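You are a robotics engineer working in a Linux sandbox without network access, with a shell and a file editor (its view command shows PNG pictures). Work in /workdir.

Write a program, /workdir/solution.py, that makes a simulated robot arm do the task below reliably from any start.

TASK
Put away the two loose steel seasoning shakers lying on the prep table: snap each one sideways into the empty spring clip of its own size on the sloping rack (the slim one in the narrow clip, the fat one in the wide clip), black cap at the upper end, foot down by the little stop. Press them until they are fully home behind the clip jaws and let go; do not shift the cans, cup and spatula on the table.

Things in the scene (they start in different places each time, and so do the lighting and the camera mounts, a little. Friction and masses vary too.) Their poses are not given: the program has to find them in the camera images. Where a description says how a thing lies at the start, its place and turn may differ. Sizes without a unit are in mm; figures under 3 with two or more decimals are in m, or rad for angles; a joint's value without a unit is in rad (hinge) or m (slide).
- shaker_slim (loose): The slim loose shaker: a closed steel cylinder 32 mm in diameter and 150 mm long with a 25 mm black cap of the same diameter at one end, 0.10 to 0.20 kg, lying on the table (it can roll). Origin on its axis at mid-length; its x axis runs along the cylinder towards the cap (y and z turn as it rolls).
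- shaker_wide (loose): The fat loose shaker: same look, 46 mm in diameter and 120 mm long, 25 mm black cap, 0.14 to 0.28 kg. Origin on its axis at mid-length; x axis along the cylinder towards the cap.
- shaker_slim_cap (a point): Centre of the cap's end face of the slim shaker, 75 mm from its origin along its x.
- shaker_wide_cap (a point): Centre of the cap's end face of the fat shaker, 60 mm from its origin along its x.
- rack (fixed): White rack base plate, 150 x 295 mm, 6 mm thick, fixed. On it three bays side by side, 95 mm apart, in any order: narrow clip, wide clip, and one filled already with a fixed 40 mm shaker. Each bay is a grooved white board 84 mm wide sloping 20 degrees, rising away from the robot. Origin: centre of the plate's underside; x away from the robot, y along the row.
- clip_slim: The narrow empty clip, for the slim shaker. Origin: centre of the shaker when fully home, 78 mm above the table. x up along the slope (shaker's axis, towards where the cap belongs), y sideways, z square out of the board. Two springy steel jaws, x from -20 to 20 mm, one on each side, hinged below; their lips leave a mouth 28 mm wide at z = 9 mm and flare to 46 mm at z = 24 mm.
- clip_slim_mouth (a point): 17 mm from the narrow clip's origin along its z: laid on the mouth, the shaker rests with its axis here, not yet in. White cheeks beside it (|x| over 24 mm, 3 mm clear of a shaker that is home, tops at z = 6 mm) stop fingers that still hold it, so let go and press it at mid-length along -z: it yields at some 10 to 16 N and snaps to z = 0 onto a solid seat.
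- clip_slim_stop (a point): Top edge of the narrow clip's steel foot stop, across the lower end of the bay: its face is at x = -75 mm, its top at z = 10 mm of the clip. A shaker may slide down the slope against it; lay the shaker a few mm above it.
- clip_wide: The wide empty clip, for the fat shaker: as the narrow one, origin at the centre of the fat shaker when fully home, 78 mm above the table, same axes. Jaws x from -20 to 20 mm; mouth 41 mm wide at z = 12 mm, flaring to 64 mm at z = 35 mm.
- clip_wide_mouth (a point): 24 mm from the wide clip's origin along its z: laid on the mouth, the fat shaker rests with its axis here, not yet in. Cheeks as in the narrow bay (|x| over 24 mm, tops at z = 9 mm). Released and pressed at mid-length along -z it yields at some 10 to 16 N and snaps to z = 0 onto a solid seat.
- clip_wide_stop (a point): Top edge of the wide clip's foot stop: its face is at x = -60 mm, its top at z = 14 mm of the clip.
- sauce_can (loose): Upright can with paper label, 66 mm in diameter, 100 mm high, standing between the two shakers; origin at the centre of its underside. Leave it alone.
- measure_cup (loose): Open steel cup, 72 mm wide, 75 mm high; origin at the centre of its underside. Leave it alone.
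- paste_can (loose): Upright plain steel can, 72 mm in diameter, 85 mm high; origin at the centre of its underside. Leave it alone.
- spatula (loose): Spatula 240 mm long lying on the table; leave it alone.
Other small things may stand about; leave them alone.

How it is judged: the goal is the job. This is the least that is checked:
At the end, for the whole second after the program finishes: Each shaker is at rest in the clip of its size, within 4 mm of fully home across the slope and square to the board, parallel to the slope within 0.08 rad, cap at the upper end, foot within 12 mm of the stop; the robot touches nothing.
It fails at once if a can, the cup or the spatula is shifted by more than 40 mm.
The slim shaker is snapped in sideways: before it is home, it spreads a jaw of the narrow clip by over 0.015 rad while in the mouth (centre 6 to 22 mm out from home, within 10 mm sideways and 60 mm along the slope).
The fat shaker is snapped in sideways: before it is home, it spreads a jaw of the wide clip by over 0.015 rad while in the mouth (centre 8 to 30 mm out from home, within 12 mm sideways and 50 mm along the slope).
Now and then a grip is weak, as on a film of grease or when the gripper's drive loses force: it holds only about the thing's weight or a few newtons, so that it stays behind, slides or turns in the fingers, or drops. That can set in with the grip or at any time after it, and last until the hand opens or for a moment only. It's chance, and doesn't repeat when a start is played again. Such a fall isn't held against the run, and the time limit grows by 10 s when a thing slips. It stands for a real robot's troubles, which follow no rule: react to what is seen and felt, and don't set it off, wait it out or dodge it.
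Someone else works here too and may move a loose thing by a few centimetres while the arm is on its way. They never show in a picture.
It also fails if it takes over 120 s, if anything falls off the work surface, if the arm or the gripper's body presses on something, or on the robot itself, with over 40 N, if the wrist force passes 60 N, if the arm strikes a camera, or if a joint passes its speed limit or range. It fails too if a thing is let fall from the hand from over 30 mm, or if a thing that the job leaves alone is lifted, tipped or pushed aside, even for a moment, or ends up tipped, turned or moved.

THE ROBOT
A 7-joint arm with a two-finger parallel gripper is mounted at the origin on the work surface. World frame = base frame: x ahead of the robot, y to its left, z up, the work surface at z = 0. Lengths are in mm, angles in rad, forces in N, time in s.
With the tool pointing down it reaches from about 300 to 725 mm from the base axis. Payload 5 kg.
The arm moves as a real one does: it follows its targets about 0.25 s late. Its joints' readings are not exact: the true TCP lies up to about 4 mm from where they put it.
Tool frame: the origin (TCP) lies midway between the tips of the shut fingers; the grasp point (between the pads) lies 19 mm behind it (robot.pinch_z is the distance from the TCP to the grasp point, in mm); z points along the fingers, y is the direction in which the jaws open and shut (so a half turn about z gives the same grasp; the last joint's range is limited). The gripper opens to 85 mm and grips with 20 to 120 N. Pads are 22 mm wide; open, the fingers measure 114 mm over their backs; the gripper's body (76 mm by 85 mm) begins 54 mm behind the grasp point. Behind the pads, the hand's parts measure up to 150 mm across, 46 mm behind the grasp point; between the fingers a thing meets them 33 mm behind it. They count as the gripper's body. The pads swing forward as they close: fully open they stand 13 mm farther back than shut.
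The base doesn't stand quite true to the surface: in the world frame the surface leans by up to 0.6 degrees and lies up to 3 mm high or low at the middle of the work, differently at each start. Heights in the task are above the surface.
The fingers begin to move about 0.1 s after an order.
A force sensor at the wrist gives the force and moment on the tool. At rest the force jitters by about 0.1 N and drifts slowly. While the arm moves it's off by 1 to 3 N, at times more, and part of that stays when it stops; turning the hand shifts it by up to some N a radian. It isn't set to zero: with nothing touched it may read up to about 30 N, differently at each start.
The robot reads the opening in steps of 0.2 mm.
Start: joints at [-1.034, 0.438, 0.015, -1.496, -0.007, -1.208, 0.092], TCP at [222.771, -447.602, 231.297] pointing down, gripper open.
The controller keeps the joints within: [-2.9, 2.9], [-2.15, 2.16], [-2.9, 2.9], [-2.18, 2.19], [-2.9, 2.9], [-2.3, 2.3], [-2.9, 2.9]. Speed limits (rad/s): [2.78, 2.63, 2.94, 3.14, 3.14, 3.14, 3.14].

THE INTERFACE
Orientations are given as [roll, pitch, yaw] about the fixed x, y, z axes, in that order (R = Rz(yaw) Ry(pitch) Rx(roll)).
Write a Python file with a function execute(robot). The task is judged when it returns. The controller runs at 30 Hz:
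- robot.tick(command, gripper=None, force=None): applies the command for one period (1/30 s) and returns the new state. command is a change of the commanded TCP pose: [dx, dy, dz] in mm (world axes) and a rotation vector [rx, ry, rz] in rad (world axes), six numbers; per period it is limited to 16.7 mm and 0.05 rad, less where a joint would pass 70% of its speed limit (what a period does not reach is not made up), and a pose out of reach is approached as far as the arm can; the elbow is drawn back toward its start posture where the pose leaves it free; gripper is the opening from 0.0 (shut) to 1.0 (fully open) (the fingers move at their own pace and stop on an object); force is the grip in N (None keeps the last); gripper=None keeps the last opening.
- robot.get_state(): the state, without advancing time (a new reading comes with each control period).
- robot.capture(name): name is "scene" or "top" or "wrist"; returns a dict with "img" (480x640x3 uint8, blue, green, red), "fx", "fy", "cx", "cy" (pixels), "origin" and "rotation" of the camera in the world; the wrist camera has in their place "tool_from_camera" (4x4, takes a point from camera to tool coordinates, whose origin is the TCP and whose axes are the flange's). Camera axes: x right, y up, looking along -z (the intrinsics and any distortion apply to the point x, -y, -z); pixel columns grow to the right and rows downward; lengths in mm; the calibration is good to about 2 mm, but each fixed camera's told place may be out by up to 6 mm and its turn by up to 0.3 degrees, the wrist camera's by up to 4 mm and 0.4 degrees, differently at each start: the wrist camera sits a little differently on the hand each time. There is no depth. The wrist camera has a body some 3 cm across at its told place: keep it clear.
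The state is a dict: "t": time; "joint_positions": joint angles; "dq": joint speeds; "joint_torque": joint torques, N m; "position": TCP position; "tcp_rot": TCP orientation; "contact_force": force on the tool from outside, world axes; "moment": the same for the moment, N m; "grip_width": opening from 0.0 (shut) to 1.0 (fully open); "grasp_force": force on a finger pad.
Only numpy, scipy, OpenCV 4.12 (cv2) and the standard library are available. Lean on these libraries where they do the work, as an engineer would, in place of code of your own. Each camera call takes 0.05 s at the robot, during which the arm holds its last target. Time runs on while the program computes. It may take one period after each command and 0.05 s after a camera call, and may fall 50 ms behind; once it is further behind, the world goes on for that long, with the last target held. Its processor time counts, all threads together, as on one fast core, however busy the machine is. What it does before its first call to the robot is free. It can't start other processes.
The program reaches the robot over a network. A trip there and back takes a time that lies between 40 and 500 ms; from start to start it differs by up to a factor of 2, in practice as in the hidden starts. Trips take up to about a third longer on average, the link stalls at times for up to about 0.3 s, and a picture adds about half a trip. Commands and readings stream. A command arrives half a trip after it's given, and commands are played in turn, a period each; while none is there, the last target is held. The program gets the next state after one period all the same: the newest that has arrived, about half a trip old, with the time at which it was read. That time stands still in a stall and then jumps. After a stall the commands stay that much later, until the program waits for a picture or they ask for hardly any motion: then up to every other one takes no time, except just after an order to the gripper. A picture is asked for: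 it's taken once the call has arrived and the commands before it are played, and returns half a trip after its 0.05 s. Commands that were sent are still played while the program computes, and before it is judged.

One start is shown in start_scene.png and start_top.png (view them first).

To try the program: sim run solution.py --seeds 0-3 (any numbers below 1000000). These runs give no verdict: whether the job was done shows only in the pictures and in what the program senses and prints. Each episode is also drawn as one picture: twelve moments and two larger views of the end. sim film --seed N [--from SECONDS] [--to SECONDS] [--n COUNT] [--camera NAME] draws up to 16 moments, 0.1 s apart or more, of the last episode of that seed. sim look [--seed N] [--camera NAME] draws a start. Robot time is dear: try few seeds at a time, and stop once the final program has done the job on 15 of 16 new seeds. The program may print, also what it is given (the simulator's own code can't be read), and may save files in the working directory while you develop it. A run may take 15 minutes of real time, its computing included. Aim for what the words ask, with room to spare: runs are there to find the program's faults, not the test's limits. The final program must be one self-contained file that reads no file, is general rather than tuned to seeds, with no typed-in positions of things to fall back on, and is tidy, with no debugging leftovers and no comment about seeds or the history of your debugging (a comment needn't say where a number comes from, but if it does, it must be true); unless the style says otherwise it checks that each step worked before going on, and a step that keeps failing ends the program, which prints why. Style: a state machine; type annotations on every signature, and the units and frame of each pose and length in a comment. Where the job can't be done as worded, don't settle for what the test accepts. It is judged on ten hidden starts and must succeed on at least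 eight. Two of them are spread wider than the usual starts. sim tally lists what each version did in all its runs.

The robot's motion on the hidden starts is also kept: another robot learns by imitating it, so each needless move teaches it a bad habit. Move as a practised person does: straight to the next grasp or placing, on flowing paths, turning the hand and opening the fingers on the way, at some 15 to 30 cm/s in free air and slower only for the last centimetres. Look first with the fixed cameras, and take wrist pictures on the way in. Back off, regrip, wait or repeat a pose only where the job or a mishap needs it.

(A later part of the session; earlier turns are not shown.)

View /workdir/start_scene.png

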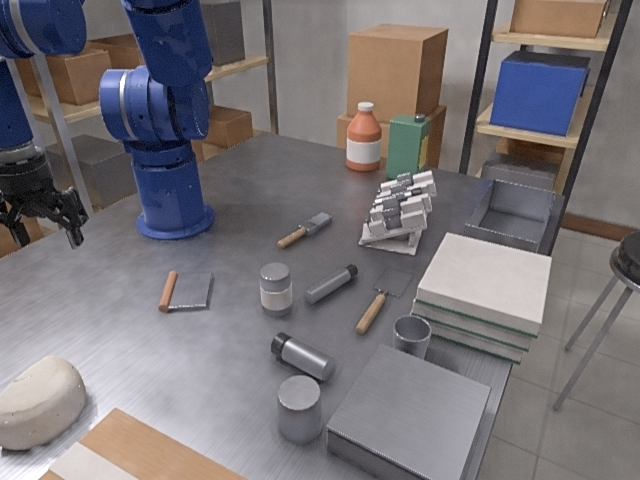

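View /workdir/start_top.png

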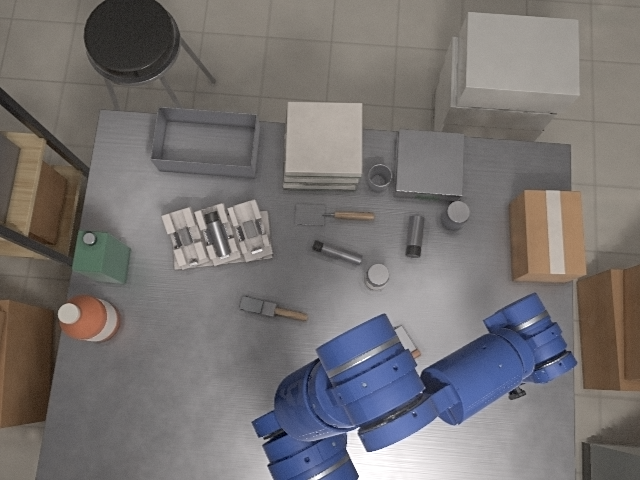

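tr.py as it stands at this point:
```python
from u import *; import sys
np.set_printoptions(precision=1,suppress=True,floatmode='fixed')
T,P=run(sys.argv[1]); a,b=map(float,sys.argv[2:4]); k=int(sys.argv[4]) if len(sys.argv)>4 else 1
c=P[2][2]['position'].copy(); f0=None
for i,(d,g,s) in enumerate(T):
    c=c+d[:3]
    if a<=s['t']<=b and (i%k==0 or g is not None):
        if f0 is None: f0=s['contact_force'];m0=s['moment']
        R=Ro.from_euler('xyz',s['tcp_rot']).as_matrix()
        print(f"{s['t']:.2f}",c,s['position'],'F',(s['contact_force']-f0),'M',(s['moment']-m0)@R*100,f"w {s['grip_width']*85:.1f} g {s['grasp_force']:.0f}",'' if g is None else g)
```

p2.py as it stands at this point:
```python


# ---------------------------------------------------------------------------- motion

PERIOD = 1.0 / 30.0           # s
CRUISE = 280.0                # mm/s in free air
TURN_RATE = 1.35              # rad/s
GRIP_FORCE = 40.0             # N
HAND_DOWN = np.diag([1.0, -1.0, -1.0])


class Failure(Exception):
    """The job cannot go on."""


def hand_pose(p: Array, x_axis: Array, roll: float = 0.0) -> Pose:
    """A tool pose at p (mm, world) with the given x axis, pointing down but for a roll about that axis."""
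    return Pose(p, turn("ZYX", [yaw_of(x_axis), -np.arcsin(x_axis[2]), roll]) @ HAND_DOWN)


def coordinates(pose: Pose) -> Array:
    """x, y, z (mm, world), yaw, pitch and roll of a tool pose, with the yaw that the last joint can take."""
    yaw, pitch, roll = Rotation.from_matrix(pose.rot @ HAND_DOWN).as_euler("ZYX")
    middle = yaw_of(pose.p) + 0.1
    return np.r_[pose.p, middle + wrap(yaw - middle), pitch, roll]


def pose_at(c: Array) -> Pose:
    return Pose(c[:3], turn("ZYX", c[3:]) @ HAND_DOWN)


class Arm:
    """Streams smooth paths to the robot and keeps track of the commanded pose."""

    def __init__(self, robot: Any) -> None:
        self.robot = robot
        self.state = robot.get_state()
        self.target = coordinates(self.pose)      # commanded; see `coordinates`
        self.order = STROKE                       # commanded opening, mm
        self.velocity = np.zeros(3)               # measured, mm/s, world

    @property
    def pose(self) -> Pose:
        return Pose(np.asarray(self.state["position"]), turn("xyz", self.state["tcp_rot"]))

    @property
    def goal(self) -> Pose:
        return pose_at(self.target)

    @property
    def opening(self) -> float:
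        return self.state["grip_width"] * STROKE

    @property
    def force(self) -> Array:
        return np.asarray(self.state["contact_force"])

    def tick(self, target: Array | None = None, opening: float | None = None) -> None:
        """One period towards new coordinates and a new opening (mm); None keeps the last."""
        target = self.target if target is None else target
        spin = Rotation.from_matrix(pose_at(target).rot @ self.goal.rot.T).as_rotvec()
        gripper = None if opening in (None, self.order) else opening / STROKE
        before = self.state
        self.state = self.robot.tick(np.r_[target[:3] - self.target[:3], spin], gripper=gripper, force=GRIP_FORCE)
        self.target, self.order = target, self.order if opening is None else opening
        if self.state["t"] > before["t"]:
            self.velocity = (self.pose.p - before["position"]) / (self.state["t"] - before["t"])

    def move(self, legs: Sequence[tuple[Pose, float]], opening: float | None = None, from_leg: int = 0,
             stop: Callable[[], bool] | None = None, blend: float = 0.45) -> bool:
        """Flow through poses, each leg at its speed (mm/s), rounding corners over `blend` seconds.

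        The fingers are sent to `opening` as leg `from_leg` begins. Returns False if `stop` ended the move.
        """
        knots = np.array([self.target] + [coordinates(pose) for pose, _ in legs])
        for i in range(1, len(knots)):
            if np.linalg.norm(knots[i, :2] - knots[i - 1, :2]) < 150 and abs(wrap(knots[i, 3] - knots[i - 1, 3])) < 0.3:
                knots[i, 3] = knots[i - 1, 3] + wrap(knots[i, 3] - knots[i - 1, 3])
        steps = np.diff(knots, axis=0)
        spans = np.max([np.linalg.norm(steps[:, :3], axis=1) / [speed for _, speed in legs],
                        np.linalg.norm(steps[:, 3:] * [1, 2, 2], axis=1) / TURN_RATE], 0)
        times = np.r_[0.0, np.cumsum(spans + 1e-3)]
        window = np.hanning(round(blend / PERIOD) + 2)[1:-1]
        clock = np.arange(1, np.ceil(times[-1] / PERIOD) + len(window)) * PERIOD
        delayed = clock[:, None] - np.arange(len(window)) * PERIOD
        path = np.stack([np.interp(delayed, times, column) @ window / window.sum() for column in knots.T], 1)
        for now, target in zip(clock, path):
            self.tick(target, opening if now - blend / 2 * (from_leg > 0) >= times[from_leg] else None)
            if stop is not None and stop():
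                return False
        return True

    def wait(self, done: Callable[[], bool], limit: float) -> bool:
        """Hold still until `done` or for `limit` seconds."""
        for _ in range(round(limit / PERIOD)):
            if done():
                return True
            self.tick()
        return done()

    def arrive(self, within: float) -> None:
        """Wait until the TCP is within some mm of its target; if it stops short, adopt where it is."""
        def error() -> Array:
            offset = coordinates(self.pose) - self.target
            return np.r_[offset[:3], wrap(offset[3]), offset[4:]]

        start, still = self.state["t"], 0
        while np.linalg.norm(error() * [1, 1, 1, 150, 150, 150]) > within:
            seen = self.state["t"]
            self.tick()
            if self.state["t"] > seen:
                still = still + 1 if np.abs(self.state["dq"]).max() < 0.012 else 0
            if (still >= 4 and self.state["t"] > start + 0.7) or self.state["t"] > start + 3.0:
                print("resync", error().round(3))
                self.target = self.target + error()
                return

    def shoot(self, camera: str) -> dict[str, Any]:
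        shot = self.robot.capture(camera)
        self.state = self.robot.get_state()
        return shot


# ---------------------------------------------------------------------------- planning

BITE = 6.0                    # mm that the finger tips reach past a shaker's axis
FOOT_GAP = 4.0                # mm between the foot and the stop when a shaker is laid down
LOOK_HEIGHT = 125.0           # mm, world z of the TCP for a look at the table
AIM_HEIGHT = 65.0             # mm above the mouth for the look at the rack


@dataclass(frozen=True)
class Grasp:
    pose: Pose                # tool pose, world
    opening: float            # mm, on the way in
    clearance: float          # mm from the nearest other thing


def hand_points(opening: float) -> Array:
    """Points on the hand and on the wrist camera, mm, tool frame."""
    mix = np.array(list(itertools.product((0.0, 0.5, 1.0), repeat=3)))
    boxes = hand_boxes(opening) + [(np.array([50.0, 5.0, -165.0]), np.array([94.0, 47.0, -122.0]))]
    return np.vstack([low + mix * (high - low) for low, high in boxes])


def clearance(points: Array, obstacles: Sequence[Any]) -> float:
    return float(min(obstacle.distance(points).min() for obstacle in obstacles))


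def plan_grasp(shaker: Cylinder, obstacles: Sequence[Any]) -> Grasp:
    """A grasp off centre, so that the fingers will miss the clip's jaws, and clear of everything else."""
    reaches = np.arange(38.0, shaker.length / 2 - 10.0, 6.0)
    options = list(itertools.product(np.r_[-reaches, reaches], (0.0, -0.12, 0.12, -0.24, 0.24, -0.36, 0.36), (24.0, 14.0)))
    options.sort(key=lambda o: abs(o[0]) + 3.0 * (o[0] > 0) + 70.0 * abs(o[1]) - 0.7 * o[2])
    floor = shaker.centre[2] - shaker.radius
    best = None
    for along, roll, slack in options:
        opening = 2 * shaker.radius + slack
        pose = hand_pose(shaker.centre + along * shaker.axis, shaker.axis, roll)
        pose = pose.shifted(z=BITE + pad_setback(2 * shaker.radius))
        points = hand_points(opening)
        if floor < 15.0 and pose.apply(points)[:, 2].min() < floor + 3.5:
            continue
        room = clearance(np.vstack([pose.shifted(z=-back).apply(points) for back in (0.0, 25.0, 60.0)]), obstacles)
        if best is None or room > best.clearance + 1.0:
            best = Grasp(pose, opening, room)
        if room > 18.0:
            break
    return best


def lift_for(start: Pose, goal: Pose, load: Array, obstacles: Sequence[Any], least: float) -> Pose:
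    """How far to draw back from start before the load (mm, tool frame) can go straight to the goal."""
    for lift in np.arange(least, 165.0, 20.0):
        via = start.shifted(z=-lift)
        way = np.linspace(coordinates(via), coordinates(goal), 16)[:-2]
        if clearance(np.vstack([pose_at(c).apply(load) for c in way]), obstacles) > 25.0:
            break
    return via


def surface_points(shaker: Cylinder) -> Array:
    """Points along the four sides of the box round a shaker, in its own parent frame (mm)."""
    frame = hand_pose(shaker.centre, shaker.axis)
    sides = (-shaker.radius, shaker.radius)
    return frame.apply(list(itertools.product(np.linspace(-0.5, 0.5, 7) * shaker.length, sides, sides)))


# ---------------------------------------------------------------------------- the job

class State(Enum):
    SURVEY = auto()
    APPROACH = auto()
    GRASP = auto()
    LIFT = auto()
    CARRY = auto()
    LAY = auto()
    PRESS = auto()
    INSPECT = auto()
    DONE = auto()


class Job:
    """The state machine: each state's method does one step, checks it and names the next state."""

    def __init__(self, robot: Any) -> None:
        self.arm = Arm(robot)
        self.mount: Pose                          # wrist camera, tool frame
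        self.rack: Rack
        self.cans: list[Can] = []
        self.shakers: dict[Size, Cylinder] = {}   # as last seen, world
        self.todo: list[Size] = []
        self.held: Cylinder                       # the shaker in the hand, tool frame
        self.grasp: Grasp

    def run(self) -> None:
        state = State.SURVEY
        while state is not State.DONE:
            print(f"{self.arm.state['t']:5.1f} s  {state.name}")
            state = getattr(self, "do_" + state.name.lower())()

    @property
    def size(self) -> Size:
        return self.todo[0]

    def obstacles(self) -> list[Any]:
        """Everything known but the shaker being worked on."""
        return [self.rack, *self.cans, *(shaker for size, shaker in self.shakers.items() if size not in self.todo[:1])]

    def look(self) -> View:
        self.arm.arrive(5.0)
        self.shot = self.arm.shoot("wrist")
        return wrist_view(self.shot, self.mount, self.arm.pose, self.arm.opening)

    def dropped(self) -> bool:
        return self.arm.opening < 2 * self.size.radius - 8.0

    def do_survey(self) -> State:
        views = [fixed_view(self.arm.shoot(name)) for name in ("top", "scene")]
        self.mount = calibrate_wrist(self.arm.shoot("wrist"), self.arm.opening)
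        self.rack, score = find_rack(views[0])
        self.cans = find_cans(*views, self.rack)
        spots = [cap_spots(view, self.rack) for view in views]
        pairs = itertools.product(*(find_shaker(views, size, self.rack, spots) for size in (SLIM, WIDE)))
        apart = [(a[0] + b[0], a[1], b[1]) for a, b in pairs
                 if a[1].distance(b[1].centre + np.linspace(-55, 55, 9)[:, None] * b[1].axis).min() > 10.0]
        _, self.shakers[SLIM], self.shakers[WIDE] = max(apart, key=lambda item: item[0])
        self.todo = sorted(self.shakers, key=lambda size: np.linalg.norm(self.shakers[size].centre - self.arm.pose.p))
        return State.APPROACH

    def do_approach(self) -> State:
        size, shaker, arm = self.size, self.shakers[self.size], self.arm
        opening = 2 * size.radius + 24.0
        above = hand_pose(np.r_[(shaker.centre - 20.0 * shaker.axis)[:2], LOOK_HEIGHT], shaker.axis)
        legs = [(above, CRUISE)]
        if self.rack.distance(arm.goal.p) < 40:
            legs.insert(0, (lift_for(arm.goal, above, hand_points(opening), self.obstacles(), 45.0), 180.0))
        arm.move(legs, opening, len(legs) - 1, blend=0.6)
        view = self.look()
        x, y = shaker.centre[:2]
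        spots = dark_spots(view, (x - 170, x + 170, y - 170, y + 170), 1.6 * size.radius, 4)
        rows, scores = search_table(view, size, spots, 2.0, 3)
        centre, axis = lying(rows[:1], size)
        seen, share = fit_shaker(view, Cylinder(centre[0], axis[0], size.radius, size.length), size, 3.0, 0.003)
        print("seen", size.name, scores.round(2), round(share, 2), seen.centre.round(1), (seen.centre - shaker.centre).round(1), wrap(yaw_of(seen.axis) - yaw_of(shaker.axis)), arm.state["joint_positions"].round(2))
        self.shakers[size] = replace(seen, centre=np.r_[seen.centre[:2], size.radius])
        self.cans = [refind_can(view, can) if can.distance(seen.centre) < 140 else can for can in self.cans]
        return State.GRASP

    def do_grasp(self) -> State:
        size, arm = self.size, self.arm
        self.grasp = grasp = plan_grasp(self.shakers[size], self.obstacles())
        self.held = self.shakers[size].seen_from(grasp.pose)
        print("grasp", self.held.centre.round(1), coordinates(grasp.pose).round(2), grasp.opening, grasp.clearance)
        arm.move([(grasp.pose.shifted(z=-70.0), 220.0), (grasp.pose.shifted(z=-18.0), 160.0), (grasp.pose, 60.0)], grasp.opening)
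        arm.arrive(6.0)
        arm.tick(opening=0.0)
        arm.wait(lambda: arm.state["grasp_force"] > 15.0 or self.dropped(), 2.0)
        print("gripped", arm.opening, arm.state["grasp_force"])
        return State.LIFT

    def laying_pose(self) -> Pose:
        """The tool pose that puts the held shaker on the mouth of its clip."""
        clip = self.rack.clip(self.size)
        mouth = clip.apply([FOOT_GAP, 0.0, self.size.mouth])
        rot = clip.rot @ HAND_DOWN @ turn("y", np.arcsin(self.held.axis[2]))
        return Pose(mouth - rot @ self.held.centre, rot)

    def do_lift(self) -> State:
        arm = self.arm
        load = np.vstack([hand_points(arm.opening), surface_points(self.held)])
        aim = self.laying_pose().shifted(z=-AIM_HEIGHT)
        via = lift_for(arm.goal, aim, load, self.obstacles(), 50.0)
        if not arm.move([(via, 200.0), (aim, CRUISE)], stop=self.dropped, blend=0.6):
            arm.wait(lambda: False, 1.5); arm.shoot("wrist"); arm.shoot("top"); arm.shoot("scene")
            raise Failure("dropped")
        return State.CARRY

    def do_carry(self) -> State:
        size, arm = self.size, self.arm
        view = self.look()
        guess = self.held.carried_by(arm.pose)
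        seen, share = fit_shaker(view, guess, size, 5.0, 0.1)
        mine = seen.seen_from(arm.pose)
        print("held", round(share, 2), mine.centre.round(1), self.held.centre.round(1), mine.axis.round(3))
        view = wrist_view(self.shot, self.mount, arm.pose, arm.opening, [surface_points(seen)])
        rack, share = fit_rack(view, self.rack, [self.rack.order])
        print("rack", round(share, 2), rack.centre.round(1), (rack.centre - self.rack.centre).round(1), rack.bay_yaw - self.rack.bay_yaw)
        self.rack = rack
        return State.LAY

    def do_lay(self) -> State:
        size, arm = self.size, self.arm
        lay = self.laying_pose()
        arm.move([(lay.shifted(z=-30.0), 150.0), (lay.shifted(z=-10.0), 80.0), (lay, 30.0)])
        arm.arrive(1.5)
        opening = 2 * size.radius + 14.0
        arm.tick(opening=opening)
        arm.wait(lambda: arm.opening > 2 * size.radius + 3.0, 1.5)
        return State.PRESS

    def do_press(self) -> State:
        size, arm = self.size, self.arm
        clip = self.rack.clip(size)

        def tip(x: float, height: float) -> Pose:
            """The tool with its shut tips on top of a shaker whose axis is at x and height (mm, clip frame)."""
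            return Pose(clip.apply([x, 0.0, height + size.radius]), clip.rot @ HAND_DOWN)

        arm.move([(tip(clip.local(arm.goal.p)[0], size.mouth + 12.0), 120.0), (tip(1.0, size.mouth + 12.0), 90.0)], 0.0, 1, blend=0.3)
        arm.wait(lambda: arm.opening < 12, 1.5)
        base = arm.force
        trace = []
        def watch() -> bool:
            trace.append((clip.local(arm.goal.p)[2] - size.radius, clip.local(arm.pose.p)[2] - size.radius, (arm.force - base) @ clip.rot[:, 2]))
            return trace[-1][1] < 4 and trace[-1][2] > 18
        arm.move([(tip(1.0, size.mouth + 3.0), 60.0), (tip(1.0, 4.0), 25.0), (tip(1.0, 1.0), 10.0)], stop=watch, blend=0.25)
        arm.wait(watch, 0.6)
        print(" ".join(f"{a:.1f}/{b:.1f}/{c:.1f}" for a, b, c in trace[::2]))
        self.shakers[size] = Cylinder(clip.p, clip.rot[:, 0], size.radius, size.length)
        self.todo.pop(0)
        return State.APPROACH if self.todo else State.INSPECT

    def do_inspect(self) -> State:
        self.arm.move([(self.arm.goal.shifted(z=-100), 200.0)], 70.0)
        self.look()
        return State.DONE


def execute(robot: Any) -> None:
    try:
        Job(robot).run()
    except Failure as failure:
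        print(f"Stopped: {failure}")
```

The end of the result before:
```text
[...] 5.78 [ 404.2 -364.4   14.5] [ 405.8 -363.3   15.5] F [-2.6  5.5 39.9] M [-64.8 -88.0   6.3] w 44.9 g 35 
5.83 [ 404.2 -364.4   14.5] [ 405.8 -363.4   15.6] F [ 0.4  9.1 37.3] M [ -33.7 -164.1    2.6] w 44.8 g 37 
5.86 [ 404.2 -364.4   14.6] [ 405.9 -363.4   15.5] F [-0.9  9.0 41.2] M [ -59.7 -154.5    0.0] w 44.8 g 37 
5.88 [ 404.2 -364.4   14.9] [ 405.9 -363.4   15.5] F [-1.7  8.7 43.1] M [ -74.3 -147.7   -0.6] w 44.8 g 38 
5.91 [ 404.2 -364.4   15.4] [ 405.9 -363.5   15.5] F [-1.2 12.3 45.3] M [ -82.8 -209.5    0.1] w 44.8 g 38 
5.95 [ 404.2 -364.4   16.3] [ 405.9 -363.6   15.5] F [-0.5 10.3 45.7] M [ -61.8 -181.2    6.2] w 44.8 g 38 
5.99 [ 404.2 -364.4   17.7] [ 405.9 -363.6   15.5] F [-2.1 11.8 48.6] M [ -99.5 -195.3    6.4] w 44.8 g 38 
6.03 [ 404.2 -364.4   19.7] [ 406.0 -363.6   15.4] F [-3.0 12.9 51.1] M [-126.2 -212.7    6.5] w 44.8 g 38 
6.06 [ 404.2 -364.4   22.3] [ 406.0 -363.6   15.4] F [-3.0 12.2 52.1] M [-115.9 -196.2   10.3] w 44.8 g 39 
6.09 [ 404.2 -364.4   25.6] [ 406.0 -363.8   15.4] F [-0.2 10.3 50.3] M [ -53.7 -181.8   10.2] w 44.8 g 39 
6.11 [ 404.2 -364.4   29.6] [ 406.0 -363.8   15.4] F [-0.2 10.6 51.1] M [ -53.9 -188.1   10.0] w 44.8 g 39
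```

```bash
cd /workdir; python3 - <<'E'
s=open('p2.py').read()
def rep(a,b):
    global s
    assert a in s,a
    s=s.replace(a,b)
rep("GRIP_FORCE = 40.0             # N","SOFT_GRIP, FIRM_GRIP = 20.0, 60.0     # N")
rep("force=GRIP_FORCE","force=self.grip")
rep("        self.velocity = np.zeros(3)               # measured, mm/s, world\n","        self.grip = SOFT_GRIP\n")
rep("        before = self.state\n","")
rep('''        if self.state["t"] > before["t"]:
            self.velocity = (self.pose.p - before["position"]) / (self.state["t"] - before["t"])
''','')
rep('''        arm.tick(opening=0.0)
        arm.wait(lambda: arm.state["grasp_force"] > 15.0 or self.dropped(), 2.0)
''','''        arm.grip = SOFT_GRIP
        arm.move([(grasp.pose.shifted(z=-2.5), 8.0)], 0.0, blend=0.1)
        arm.wait(lambda: arm.state["grasp_force"] > 8.0 or self.dropped(), 2.0)
''')
rep("BITE = 6.0 ","BITE = 7.0 ")
rep('''        if not arm.move([(via, 200.0), (aim, CRUISE)], stop=self.dropped, blend=0.6):''','''        z0 = arm.goal.p[2]
        def watch() -> bool:
            if arm.goal.p[2] > z0 + 15: arm.grip = FIRM_GRIP
            return self.dropped()
        if not arm.move([(via, 200.0), (aim, CRUISE)], stop=watch, blend=0.6):''')
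rep("        arm.wait(lambda: arm.opening < 12, 1.5)\n","        self.look()\n        arm.wait(lambda: arm.opening < 12, 1.5)\n")
a=s.index("        arm.move([(tip(1.0, size.mouth + 3.0)"); b=s.index('        print(" ".join')
s=s[:a]+'''        height, speed, seat, free = size.mouth + 12.0, 0.0, None, size.mouth + 12.0
        for _ in range(120):
            end = 5.0 if seat is None else seat + 0.3
            speed = min(speed + 8.0, 40.0, 4.0 * (height - end) + 2.0)
            height = max(height - speed * PERIOD, min(end, height))
            arm.tick(coordinates(tip(1.0, height)))
            if watch(): break
            _, at, push = trace[-1]
            if seat is None and push > 3.0:
                seat = np.clip(np.clip(size.mouth, at, free) - size.mouth, -3, 3); print("seat", seat, at, free)
            free = at
            if seat is not None and at < seat + 1.3: break
        arm.move([(tip(1.0, 8.0), 100.0)], blend=0.1)
'''+s[b:]
rep("trace[::2]","trace[::3]")
open('p2.py','w').write(s)
E
cat p1.py p2.py tail.py > dev.py; sim run dev.py --seeds 0-3 | tee o.txt| grep -v "^ *can"; python3 tr.py $(grep -o 'r[0-9]\{4\}' o.txt|head -1) 5.3 9 2
```

```text
seed 0: stopped at 16.12 s: the force at the wrist passed 60 N (16.12 s, 0.65 s of it while the program computed)
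  peaks (forces smoothed over 0.04 s; joint_speed as a share of its limit): {'wrist_N': 60.69, 'joint_speed': 0.42}
  printed:
    log r9290
      0.0 s  SURVEY
    wrist [ 0.9 -2.1  3.8] 0.9324324324324325
    [0.88, 0.74, 0.36]
      1.0 s  APPROACH
    seen wide [0.39 0.39 0.25] 0.74 [ 392.9 -400.8   19.5] [ 2.8 -3.3 -3.5] 0.017983012061842274 [-0.65  0.67 -0.05 -1.45  0.03 -1.02  1.18]
      3.7 s  GRASP
    grasp [38.  -0.  -9.5] [ 404.02 -364.45   13.52   -1.87    0.      0.  ] 70.0 134.54854083444926
    gripped 45.3864168618267 19.825429022312164
      5.8 s  LIFT
      9.4 s  CARRY
    held 0.47 [38.3  1.1 -9.5] [38.  -0.  -9.5] [ 1.    -0.016 -0.005]
    [np.float64(0.53)]
    rack 0.79 [534.6 328.7  79.2] [-1.4 -0.6  1.2] 0.024611081344994068
     10.3 s  LAY
     12.6 s  PRESS
    seat 0.0 23.97984845080039 25.256165995541203
    35.7/36.1/0.0 33.3/36.1/-0.3 29.3/36.2/-0.1 25.3/36.4/-0.0 21.3/35.9/-0.0 17.3/34.3/0.2 13.3/31.5/-0.1 10.3/28.1/-0.1 8.2/24.0/11.3 5.5/20.4/7.4 3.5/16.6/3.3 2.2/12.7/0.2 1.4/10.6/0.1 0.8/7.8/-0.1 0.5/5.9/0.0 0.3/4.0/0.1
     16.0 s  APPROACH
seed 1: ran (37.34 s, 0.84 s of it while the program computed)
  peaks (forces smoothed over 0.04 s; joint_speed as a share of its limit): {'wrist_N': 27.91, 'joint_speed': 0.25}
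  printed:
    log r4868
      0.0 s  SURVEY
    wrist [0.2 1.7 2.7] 0.918918918918919
    [0.81, 0.69, 0.56]
      1.1 s  APPROACH
    seen slim [0.26 0.26 0.26] 0.6 [ 546.9 -369.1   13.3] [-6.  -6.1 -2.7] 0.09370783902549595 [-0.56  0.85  0.13 -1.07 -0.11 -1.22  1.03]
    recan [ 669.13726817 -417.64060717] [-0.9198736  -5.86523167] 0.07
    recan [ 652.57690921 -233.38912969] [-31.86641278 -39.3388755 ] 0.01
      4.2 s  GRASP
    grasp [38.   0.  -7.7] [ 539.2  -331.85    8.26   -1.37    0.      0.  ] 56.0 52.08650200955941
    gripped 31.01405152224824 23.054040670394897
      6.4 s  LIFT
      9.6 s  CARRY
    held 0.79 [39.7 -1.3 -1.1] [38.   0.  -7.7] [ 1.    -0.018  0.018]
    [np.float64(0.58)]
    rack 0.86 [591.4 248.4  74.7] [  6.9 -13.   -3.3] 0.016044954583403603
     10.5 s  LAY
    resync [ 2.533  0.566  1.468 -0.    -0.009 -0.004]
     15.4 s  PRESS
    seat 0.0 16.58104920141539 17.715278712830433
    28.7/29.4/0.2 26.3/29.4/0.0 22.3/29.2/0.1 18.3/28.7/0.0 14.3/28.2/0.3 10.9/26.9/0.0 8.7/24.5/0.2 7.2/21.3/0.2 6.3/17.7/0.1 4.8/14.5/8.5 3.0/11.8/5.7 1.9/8.9/1.0 1.2/7.2/0.2 0.7/6.0/0.5 0.4/4.5/0.1 0.3/3.1/0.3 0.3/2.3/0.1 0.3/1.4/0.2
     19.1 s  APPROACH
    seen wide [0.28 0.22 0.17] 0.61 [ 458.  -104.8   18.9] [  1.4 -10.3  -4.1] 0.03761658731231421 [-0.13  0.5  -0.03 -1.77  0.01 -0.88 -1.21]
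    recan [ 590.7827131  -137.22692523] [-0.41809006 -3.93469715] 0.14
     22.1 s  GRASP
    grasp [38.  -0.  -9.5] [ 440.2  -138.33   13.52    1.08    0.      0.  ] 70.0 49.1509897672787
    gripped 45.08384074941452 21.089702546596527
     24.4 s  LIFT
     26.8 s  CARRY
    held 0.78 [40.8 -0.  -5.6] [38.  -0.  -9.5] [1.    0.013 0.028]
    [np.float64(0.49)]
    rack 0.82 [591.5 248.   75.2] [ 0.2 -0.5  0.5] 0.0027708059498460225
     27.8 s  LAY
    resync [-2.047 -0.966 -0.491 -0.     0.006  0.004]
     30.3 s  PRESS
    seat 0.0 23.58922607306573 25.467095797759526
    35.7/35.9/-0.1 33.3/35.7/-0.1 29.3/35.7/-0.1 25.3/35.7/-0.1 21.3/35.6/0.1 17.3/34.2/0.3 13.3/31.1/0.1 10.3/28.0/0.2 8.2/23.6/5.6 5.5/20.7/10.3 3.5/17.2/8.1 2.2/13.4/4.4 1.4/10.0/0.5 0.8/7.4/0.1 0.5/5.0/-0.1 0.3/3.3/-0.0 0.3/2.2/-0.1 0.3/1.3/-0.0
     34.1 s  INSPECT
seed 2: ran (39.37 s, 0.94 s of it while the program computed)
  peaks (forces smoothed over 0.04 s; joint_speed as a share of its limit): {'wrist_N': 50.06, 'joint_speed': 0.53}; upsets: ['shaker_slim was moved 19 mm at 10.4 s']
  printed:
    log r1340
      0.0 s  SURVEY
    wrist [ 1.1 -1.3  1.6] 0.8783783783783784
    [0.74, 0.6, 0.34]
      1.2 s  APPROACH
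    seen wide [0.21 0.21 0.16] 0.6 [ 548.1 -371.5   21.8] [ 2.2  4.9 -1.2] 0.1783899677721439 [-0.85  0.87  0.66 -1.08 -0.5  -1.34 -2.74]
    recan [ 517.36895604 -235.76732143] [ -6.54387918 -17.95319799] 0.09
    recan [ 664.15417067 -242.85265902] [-15.14207493  -4.13379349] 0.08
      6.0 s  GRASP
    grasp [38.  -0.  -9.5] [ 581.6  -389.32   13.5    -3.63   -0.      0.  ] 70.0 47.776683232616534
    gripped 45.84028103044496 18.45564365386963
      8.2 s  LIFT
     11.6 s  CARRY
    held 0.48 [38.2 -1.  -7. ] [38.  -0.  -9.5] [ 0.999 -0.039 -0.031]
    [np.float64(0.51)]
    rack 0.94 [532.3 317.9  76.1] [-10.   -4.9  -1.9] 0.017037175668236815
     12.8 s  LAY
    resync [-2.274e+00 -1.736e+00 -6.020e-01 -2.000e-03  2.000e-03  1.000e-03]
     15.4 s  PRESS
    seat 0.5404809534575818 24.540480953457582 25.81760711186204
    35.7/36.2/0.2 33.3/36.2/0.0 29.3/36.2/-0.1 25.3/36.2/-0.1 21.3/36.2/0.0 17.3/35.7/0.4 13.3/33.4/0.2 10.3/31.8/0.6 8.2/27.1/0.2 6.6/23.3/10.3 4.4/19.1/8.7 3.0/15.1/5.0 2.1/12.0/1.2 1.5/9.6/0.2 1.1/7.6/0.2 0.8/5.7/0.2 0.8/4.1/0.2 0.8/4.0/0.1 0.8/2.1/0.2
     19.4 s  APPROACH
    seen slim [0.34 0.34 0.34] 0.8 [560.2 -97.6  10.8] [ 7.  -2.9 -5.2] -0.03967646232363009 [-0.09  0.66 -0.03 -1.47  0.02 -1.01 -0.41]
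    recan [ 517.36895604 -235.76732143] [-3.34546452 -1.03518784] 0.08
     22.4 s  GRASP
    grasp [38.  -0.  -7.7] [ 5.2344e+02 -1.0713e+02  8.2600e+00  2.5000e-01  0.0000e+00  0.0000e+00] 56.0 27.484428208090357
    gripped 30.862763466042157 22.741094827651978
     24.8 s  LIFT
     27.4 s  CARRY
    held 0.74 [39.5  0.6 -8.2] [38.  -0.  -7.7] [ 1.    -0.027 -0.014]
    [np.float64(0.53)]
    rack 0.87 [533.3 318.8  78.1] [1.  0.9 2. ] 9.89444478159407e-05
     28.4 s  LAY
    resync [ 2.364  2.694  0.53  -0.    -0.004  0.004]
     31.8 s  PRESS
    seat -3.0 12.481616977293804 13.047981119180644
    28.7/29.7/0.1 26.3/29.7/0.0 22.3/29.8/0.1 18.3/29.8/0.1 14.3/29.7/-0.1 10.9/29.2/0.6 8.7/27.0/0.3 7.2/26.2/-0.0 6.3/19.1/0.1 5.6/15.3/-0.0 5.2/13.0/0.2 4.1/11.6/6.8 1.6/9.9/4.6 -0.0/8.5/2.9 -1.1/7.4/1.2 -1.9/6.5/-0.1 -2.3/5.8/0.1 -2.6/4.5/0.1 -2.7/2.3/-0.1 -2.7/0.7/-0.2 -2.7/-0.1/23.8
     36.0 s  INSPECT
seed 3: stopped at 20.05 s: the force at the wrist passed 60 N (20.05 s, 0.69 s of it while the program computed)
  peaks (forces smoothed over 0.04 s; joint_speed as a share of its limit): {'wrist_N': 60.04, 'joint_speed': 0.42}; upsets: ['shaker_slim was moved 25 mm at 2.6 s']
  printed:
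    log r7291
      0.0 s  SURVEY
    wrist [-1.7 -1.   4.1] 0.918918918918919
    [0.79, 0.67, 0.39]
      1.2 s  APPROACH
    seen slim [0.32 0.31 0.31] 0.79 [ 445.9 -367.     8.9] [-17.   21.5  -7.1] -0.02114488292760308 [-0.59  0.77 -0.   -1.25  0.   -1.12  1.45]
    recan [ 475.48199275 -235.14798802] [ 48.36026741 -44.02734288] 0.02
      4.3 s  GRASP
    grasp [38.   0.  -7.7] [ 463.93 -333.51    8.26   -2.06    0.      0.  ] 56.0 18.448486230038192
    gripped 30.862763466042157 22.15938627719879
      6.6 s  LIFT
     10.2 s  CARRY
    held 0.76 [ 36.2   0.3 -11.3] [38.   0.  -7.7] [ 1.    -0.004 -0.008]
    [np.float64(0.61)]
    rack 0.87 [443.9 269.7  74. ] [ 0.9  5.3 -4. ] 0.01577796640863771
     11.3 s  LAY
    resync [ 2.155e+00  8.160e-01  1.445e+00 -1.000e-03 -9.000e-03  1.000e-03]
     16.3 s  PRESS
    seat -3.0 11.071879240620703 11.911026601162035
seed 0 drawn, picture: /workdir/pics/film_24_0.png
seed 1 drawn, picture: /workdir/pics/film_24_1.png
seed 2 drawn, picture: /workdir/pics/film_24_2.png
seed 3 drawn, picture: /workdir/pics/film_24_3.png
4 run
5.33 [ 404.0 -364.5   13.8] [ 404.2 -364.7   17.1] F [0.0 0.0 0.0] M [0.0 0.0 0.0] w 70.0 g 0 
5.39 [ 404.0 -364.5   14.3] [ 404.5 -364.5   16.1] F [-0.2  0.1  0.2] M [ 0.4 -0.6  0.1] w 70.0 g 0 
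5.44 [ 404.0 -364.5   14.9] [ 404.7 -364.4   15.7] F [-0.2 -0.0  0.5] M [-0.1  0.2 -0.4] w 70.0 g 0 
5.52 [ 404.0 -364.5   15.4] [ 405.0 -364.2   15.2] F [-0.2 -0.2  0.5] M [ 1.0  0.7 -0.0] w 70.0 g 0 
5.58 [ 404.0 -364.5   15.9] [ 405.2 -364.0   14.9] F [-0.1 -0.1  0.5] M [1.1 0.5 0.3] w 70.0 g 0 
5.63 [ 404.0 -364.5   16.0] [ 405.4 -363.8   14.8] F [-0.2 -0.0  0.2] M [0.2 0.2 0.4] w 64.3 g 0 
5.72 [ 404.0 -364.5   16.0] [ 405.5 -363.4   14.6] F [-0.5 -0.1  0.2] M [-2.4  0.8 -0.3] w 50.8 g 0 
5.77 [ 404.0 -364.5   16.0] [ 405.6 -363.4   14.6] F [-1.5  2.0 19.5] M [-45.0 -32.5  -2.6] w 45.4 g 20 
5.85 [ 404.0 -364.5   16.1] [ 405.6 -363.4   14.6] F [-1.3  5.8 23.9] M [-55.7 -96.0  -1.1] w 45.4 g 20 
5.90 [ 404.0 -364.5   16.9] [ 405.6 -363.5   14.6] F [-0.7  6.1 26.2] M [ -48.3 -107.0    1.2] w 45.4 g 20 
5.98 [ 404.0 -364.5   19.2] [ 405.7 -363.6   14.5] F [-1.3  6.7 30.0] M [ -63.0 -114.6    3.9] w 45.4 g 20 
6.05 [ 404.0 -364.5   23.8] [ 405.7 -363.7   14.5] F [-1.3  6.8 32.2] M [ -64.1 -117.3    5.7] w 45.4 g 21 
6.10 [ 404.0 -364.5   31.1] [ 405.8 -363.8   14.5] F [-1.2  7.2 33.8] M [ -64.6 -121.5    6.4] w 45.4 g 21 
6.18 [ 404.0 -364.5   41.1] [ 405.8 -363.9   14.5] F [-1.5  7.4 36.6] M [ -70.6 -126.6    8.7] w 45.4 g 21 
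6.26 [ 404.0 -364.5   53.0] [ 405.9 -363.9   14.4] F [-1.6  7.7 38.9] M [ -75.2 -131.6    8.3] w 45.4 g 21 
6.30 [ 404.0 -364.5   66.0] [ 405.9 -364.0   14.4] F [-1.7  7.8 39.7] M [ -77.5 -132.8    8.9] w 45.4 g 21 
6.38 [ 404.0 -364.5   79.3] [ 406.1 -364.3   15.2] F [ 1.7 -1.7  4.0] M [36.5 17.6 -2.2] w 44.0 g 60 
6.45 [ 404.0 -364.5   92.6] [ 405.3 -363.5   17.1] F [ 0.0  0.0 -3.6] M [  3.7 -12.7   0.5] w 43.9 g 61 
6.52 [ 404.0 -364.2  105.7] [ 403.3 -361.8   21.5] F [-0.6 -0.4 -3.6] M [  2.3 -12.3   0.8] w 43.9 g 61 
6.58 [ 404.2 -362.7  117.9] [ 401.4 -360.7   29.2] F [-0.4 -0.4 -3.3] M [  2.6 -11.3  -0.3] w 43.9 g 61 
6.65 [ 404.7 -358.8  128.4] [ 400.5 -360.8   40.0] F [-0.1  0.2 -3.2] M [ -3.0 -13.3   0.1] w 43.9 g 61 
6.71 [ 405.5 -351.5  136.4] [ 401.4 -361.9   51.1] F [ 0.6 -0.1 -2.0] M [  2.9 -10.2  -0.2] w 43.9 g 61 
6.78 [ 406.8 -340.4  141.6] [ 402.5 -363.1   65.7] F [-0.2 -0.5 -2.5] M [ 3.4 -8.6  0.9] w 43.9 g 61 
6.85 [ 408.5 -325.8  144.4] [ 402.9 -363.3   78.2] F [ 0.6 -0.3 -1.8] M [  2.2 -10.8  -0.3] w 43.9 g 61 
6.92 [ 410.4 -308.8  145.4] [ 403.1 -363.0   90.5] F [-0.6  0.0 -1.9] M [  2.3 -11.6  -0.1] w 43.9 g 61 
6.98 [ 412.5 -290.6  145.5] [ 402.9 -362.5  102.3] F [ 0.3 -0.0 -1.9] M [  3.4 -10.7   0.1] w 43.9 g 61 
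7.03 [ 414.7 -272.1  145.3] [ 402.4 -362.0  109.2] F [-0.1 -1.0 -2.1] M [ 2.3 -4.1  0.1] w 43.9 g 61 
7.11 [ 416.8 -253.6  145.2] [ 403.5 -358.9  122.6] F [-0.9 -0.4 -1.6] M [-2.2 -2.4 -0.1] w 43.9 g 61 
7.18 [ 419.0 -235.1  145.1] [ 407.2 -352.3  132.8] F [-0.3 -0.8 -1.0] M [ 4.7 -0.7 -1.3] w 43.9 g 61 
7.25 [ 421.1 -216.5  144.9] [ 408.2 -340.6  138.3] F [-0.4 -0.5 -2.3] M [ 3.6 -2.7  0.3] w 43.9 g 61 
7.30 [ 423.3 -198.0  144.8] [ 407.3 -328.8  140.9] F [-1.9  0.7 -2.3] M [-14.7 -13.3   0.5] w 43.9 g 61 
7.36 [ 425.4 -179.4  144.7] [ 408.2 -314.9  142.8] F [-0.9  0.5 -1.8] M [ -5.5 -11.8   0.4] w 43.9 g 61 
7.44 [ 427.6 -160.9  144.5] [ 411.2 -294.1  144.6] F [-1.9  1.9 -2.7] M [ -5.7 -15.2  -1.0] w 43.9 g 61 
7.50 [ 429.7 -142.4  144.4] [ 413.3 -278.8  145.4] F [-1.8  1.5 -2.3] M [ -6.7 -18.1  -1.6] w 43.9 g 61 
7.58 [ 431.8 -123.8  144.2] [ 415.9 -258.7  146.0] F [-1.6  2.0 -3.3] M [ -9.0 -20.1  -2.0] w 43.9 g 61 
7.65 [ 434.0 -105.3  144.1] [ 418.5 -238.3  146.3] F [-3.2  1.6 -2.9] M [-11.5 -23.4  -1.3] w 43.9 g 61 
7.70 [436.1 -86.8 144.0] [ 420.2 -224.6  146.4] F [-3.0  2.6 -3.3] M [-12.3 -25.0  -2.1] w 43.9 g 61 
7.78 [438.3 -68.2 143.8] [ 423.1 -201.8  146.4] F [-3.1  3.0 -3.1] M [-14.2 -28.0  -2.4] w 43.9 g 61 
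7.84 [440.4 -49.7 143.7] [ 425.1 -185.7  146.3] F [-3.5  2.8 -2.7] M [-16.5 -30.6  -3.3] w 43.9 g 61 
7.92 [442.6 -31.2 143.6] [ 427.6 -165.1  146.2] F [-4.6  4.2 -2.2] M [-17.7 -33.0  -3.4] w 43.9 g 61 
7.98 [444.7 -12.6 143.4] [ 429.9 -146.7  146.1] F [-5.7  2.6 -3.1] M [-20.2 -36.3  -3.8] w 43.9 g 61 
8.04 [446.9   5.9 143.3] [ 431.9 -130.6  146.0] F [-5.5  3.1 -3.4] M [-21.3 -38.0  -4.8] w 43.9 g 61 
8.11 [449.0  24.4 143.2] [ 434.2 -112.2  145.9] F [-5.9  2.9 -2.6] M [-22.1 -41.1  -4.7] w 43.9 g 61 
8.18 [451.1  43.0 143.0] [436.8 -91.5 145.8] F [-6.5  3.6 -3.1] M [-23.3 -44.5  -5.8] w 43.9 g 61 
8.25 [453.3  61.5 142.9] [439.1 -73.1 145.7] F [-6.5  2.5 -3.3] M [-26.4 -47.9  -5.8] w 43.9 g 61 
8.30 [455.4  80.0 142.7] [440.8 -59.3 145.6] F [-6.6  2.7 -3.3] M [-26.2 -50.7  -6.0] w 43.9 g 61 
8.38 [457.6  98.6 142.6] [443.7 -36.3 145.4] F [-8.1  2.6 -2.7] M [-27.7 -54.7  -7.2] w 43.9 g 61 
8.46 [459.7 117.1 142.5] [446.3 -15.6 145.3] F [-8.8  2.8 -3.2] M [-29.8 -58.3  -7.9] w 43.9 g 61 
8.52 [461.9 135.6 142.3] [448.3   0.5 145.2] F [-9.2  3.3 -3.5] M [-31.0 -61.6  -7.9] w 43.9 g 61 
8.57 [464.0 154.2 142.2] [450.1  14.3 145.1] F [-8.4  2.2 -4.3] M [-31.4 -63.4  -7.2] w 43.9 g 61 
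8.65 [466.2 172.7 142.1] [453.0  37.4 144.9] F [-9.6  0.8 -4.5] M [-32.0 -67.7  -8.6] w 43.9 g 61 
8.72 [468.3 191.2 141.9] [455.4  55.9 145.1] F [-9.9  1.8 -2.9] M [-33.7 -72.4  -8.2] w 43.9 g 61 
8.78 [470.5 209.8 141.8] [458.0  74.5 145.9] F [-9.1  2.0 -4.0] M [-33.9 -76.6 -10.4] w 43.9 g 61 
8.86 [472.6 228.3 141.7] [461.1  95.5 147.4] F [-11.2   1.7  -4.9] M [-33.9 -79.0  -9.4] w 43.9 g 61 
8.93 [474.7 246.7 141.5] [463.1 113.9 148.2] F [-11.6   1.2  -3.0] M [-33.4 -80.1 -10.8] w 43.9 g 61 
8.98 [476.7 264.0 141.4] [463.8 129.4 147.9] F [-11.6   0.9  -2.9] M [-33.4 -83.9  -9.4] w 43.9 g 61
```

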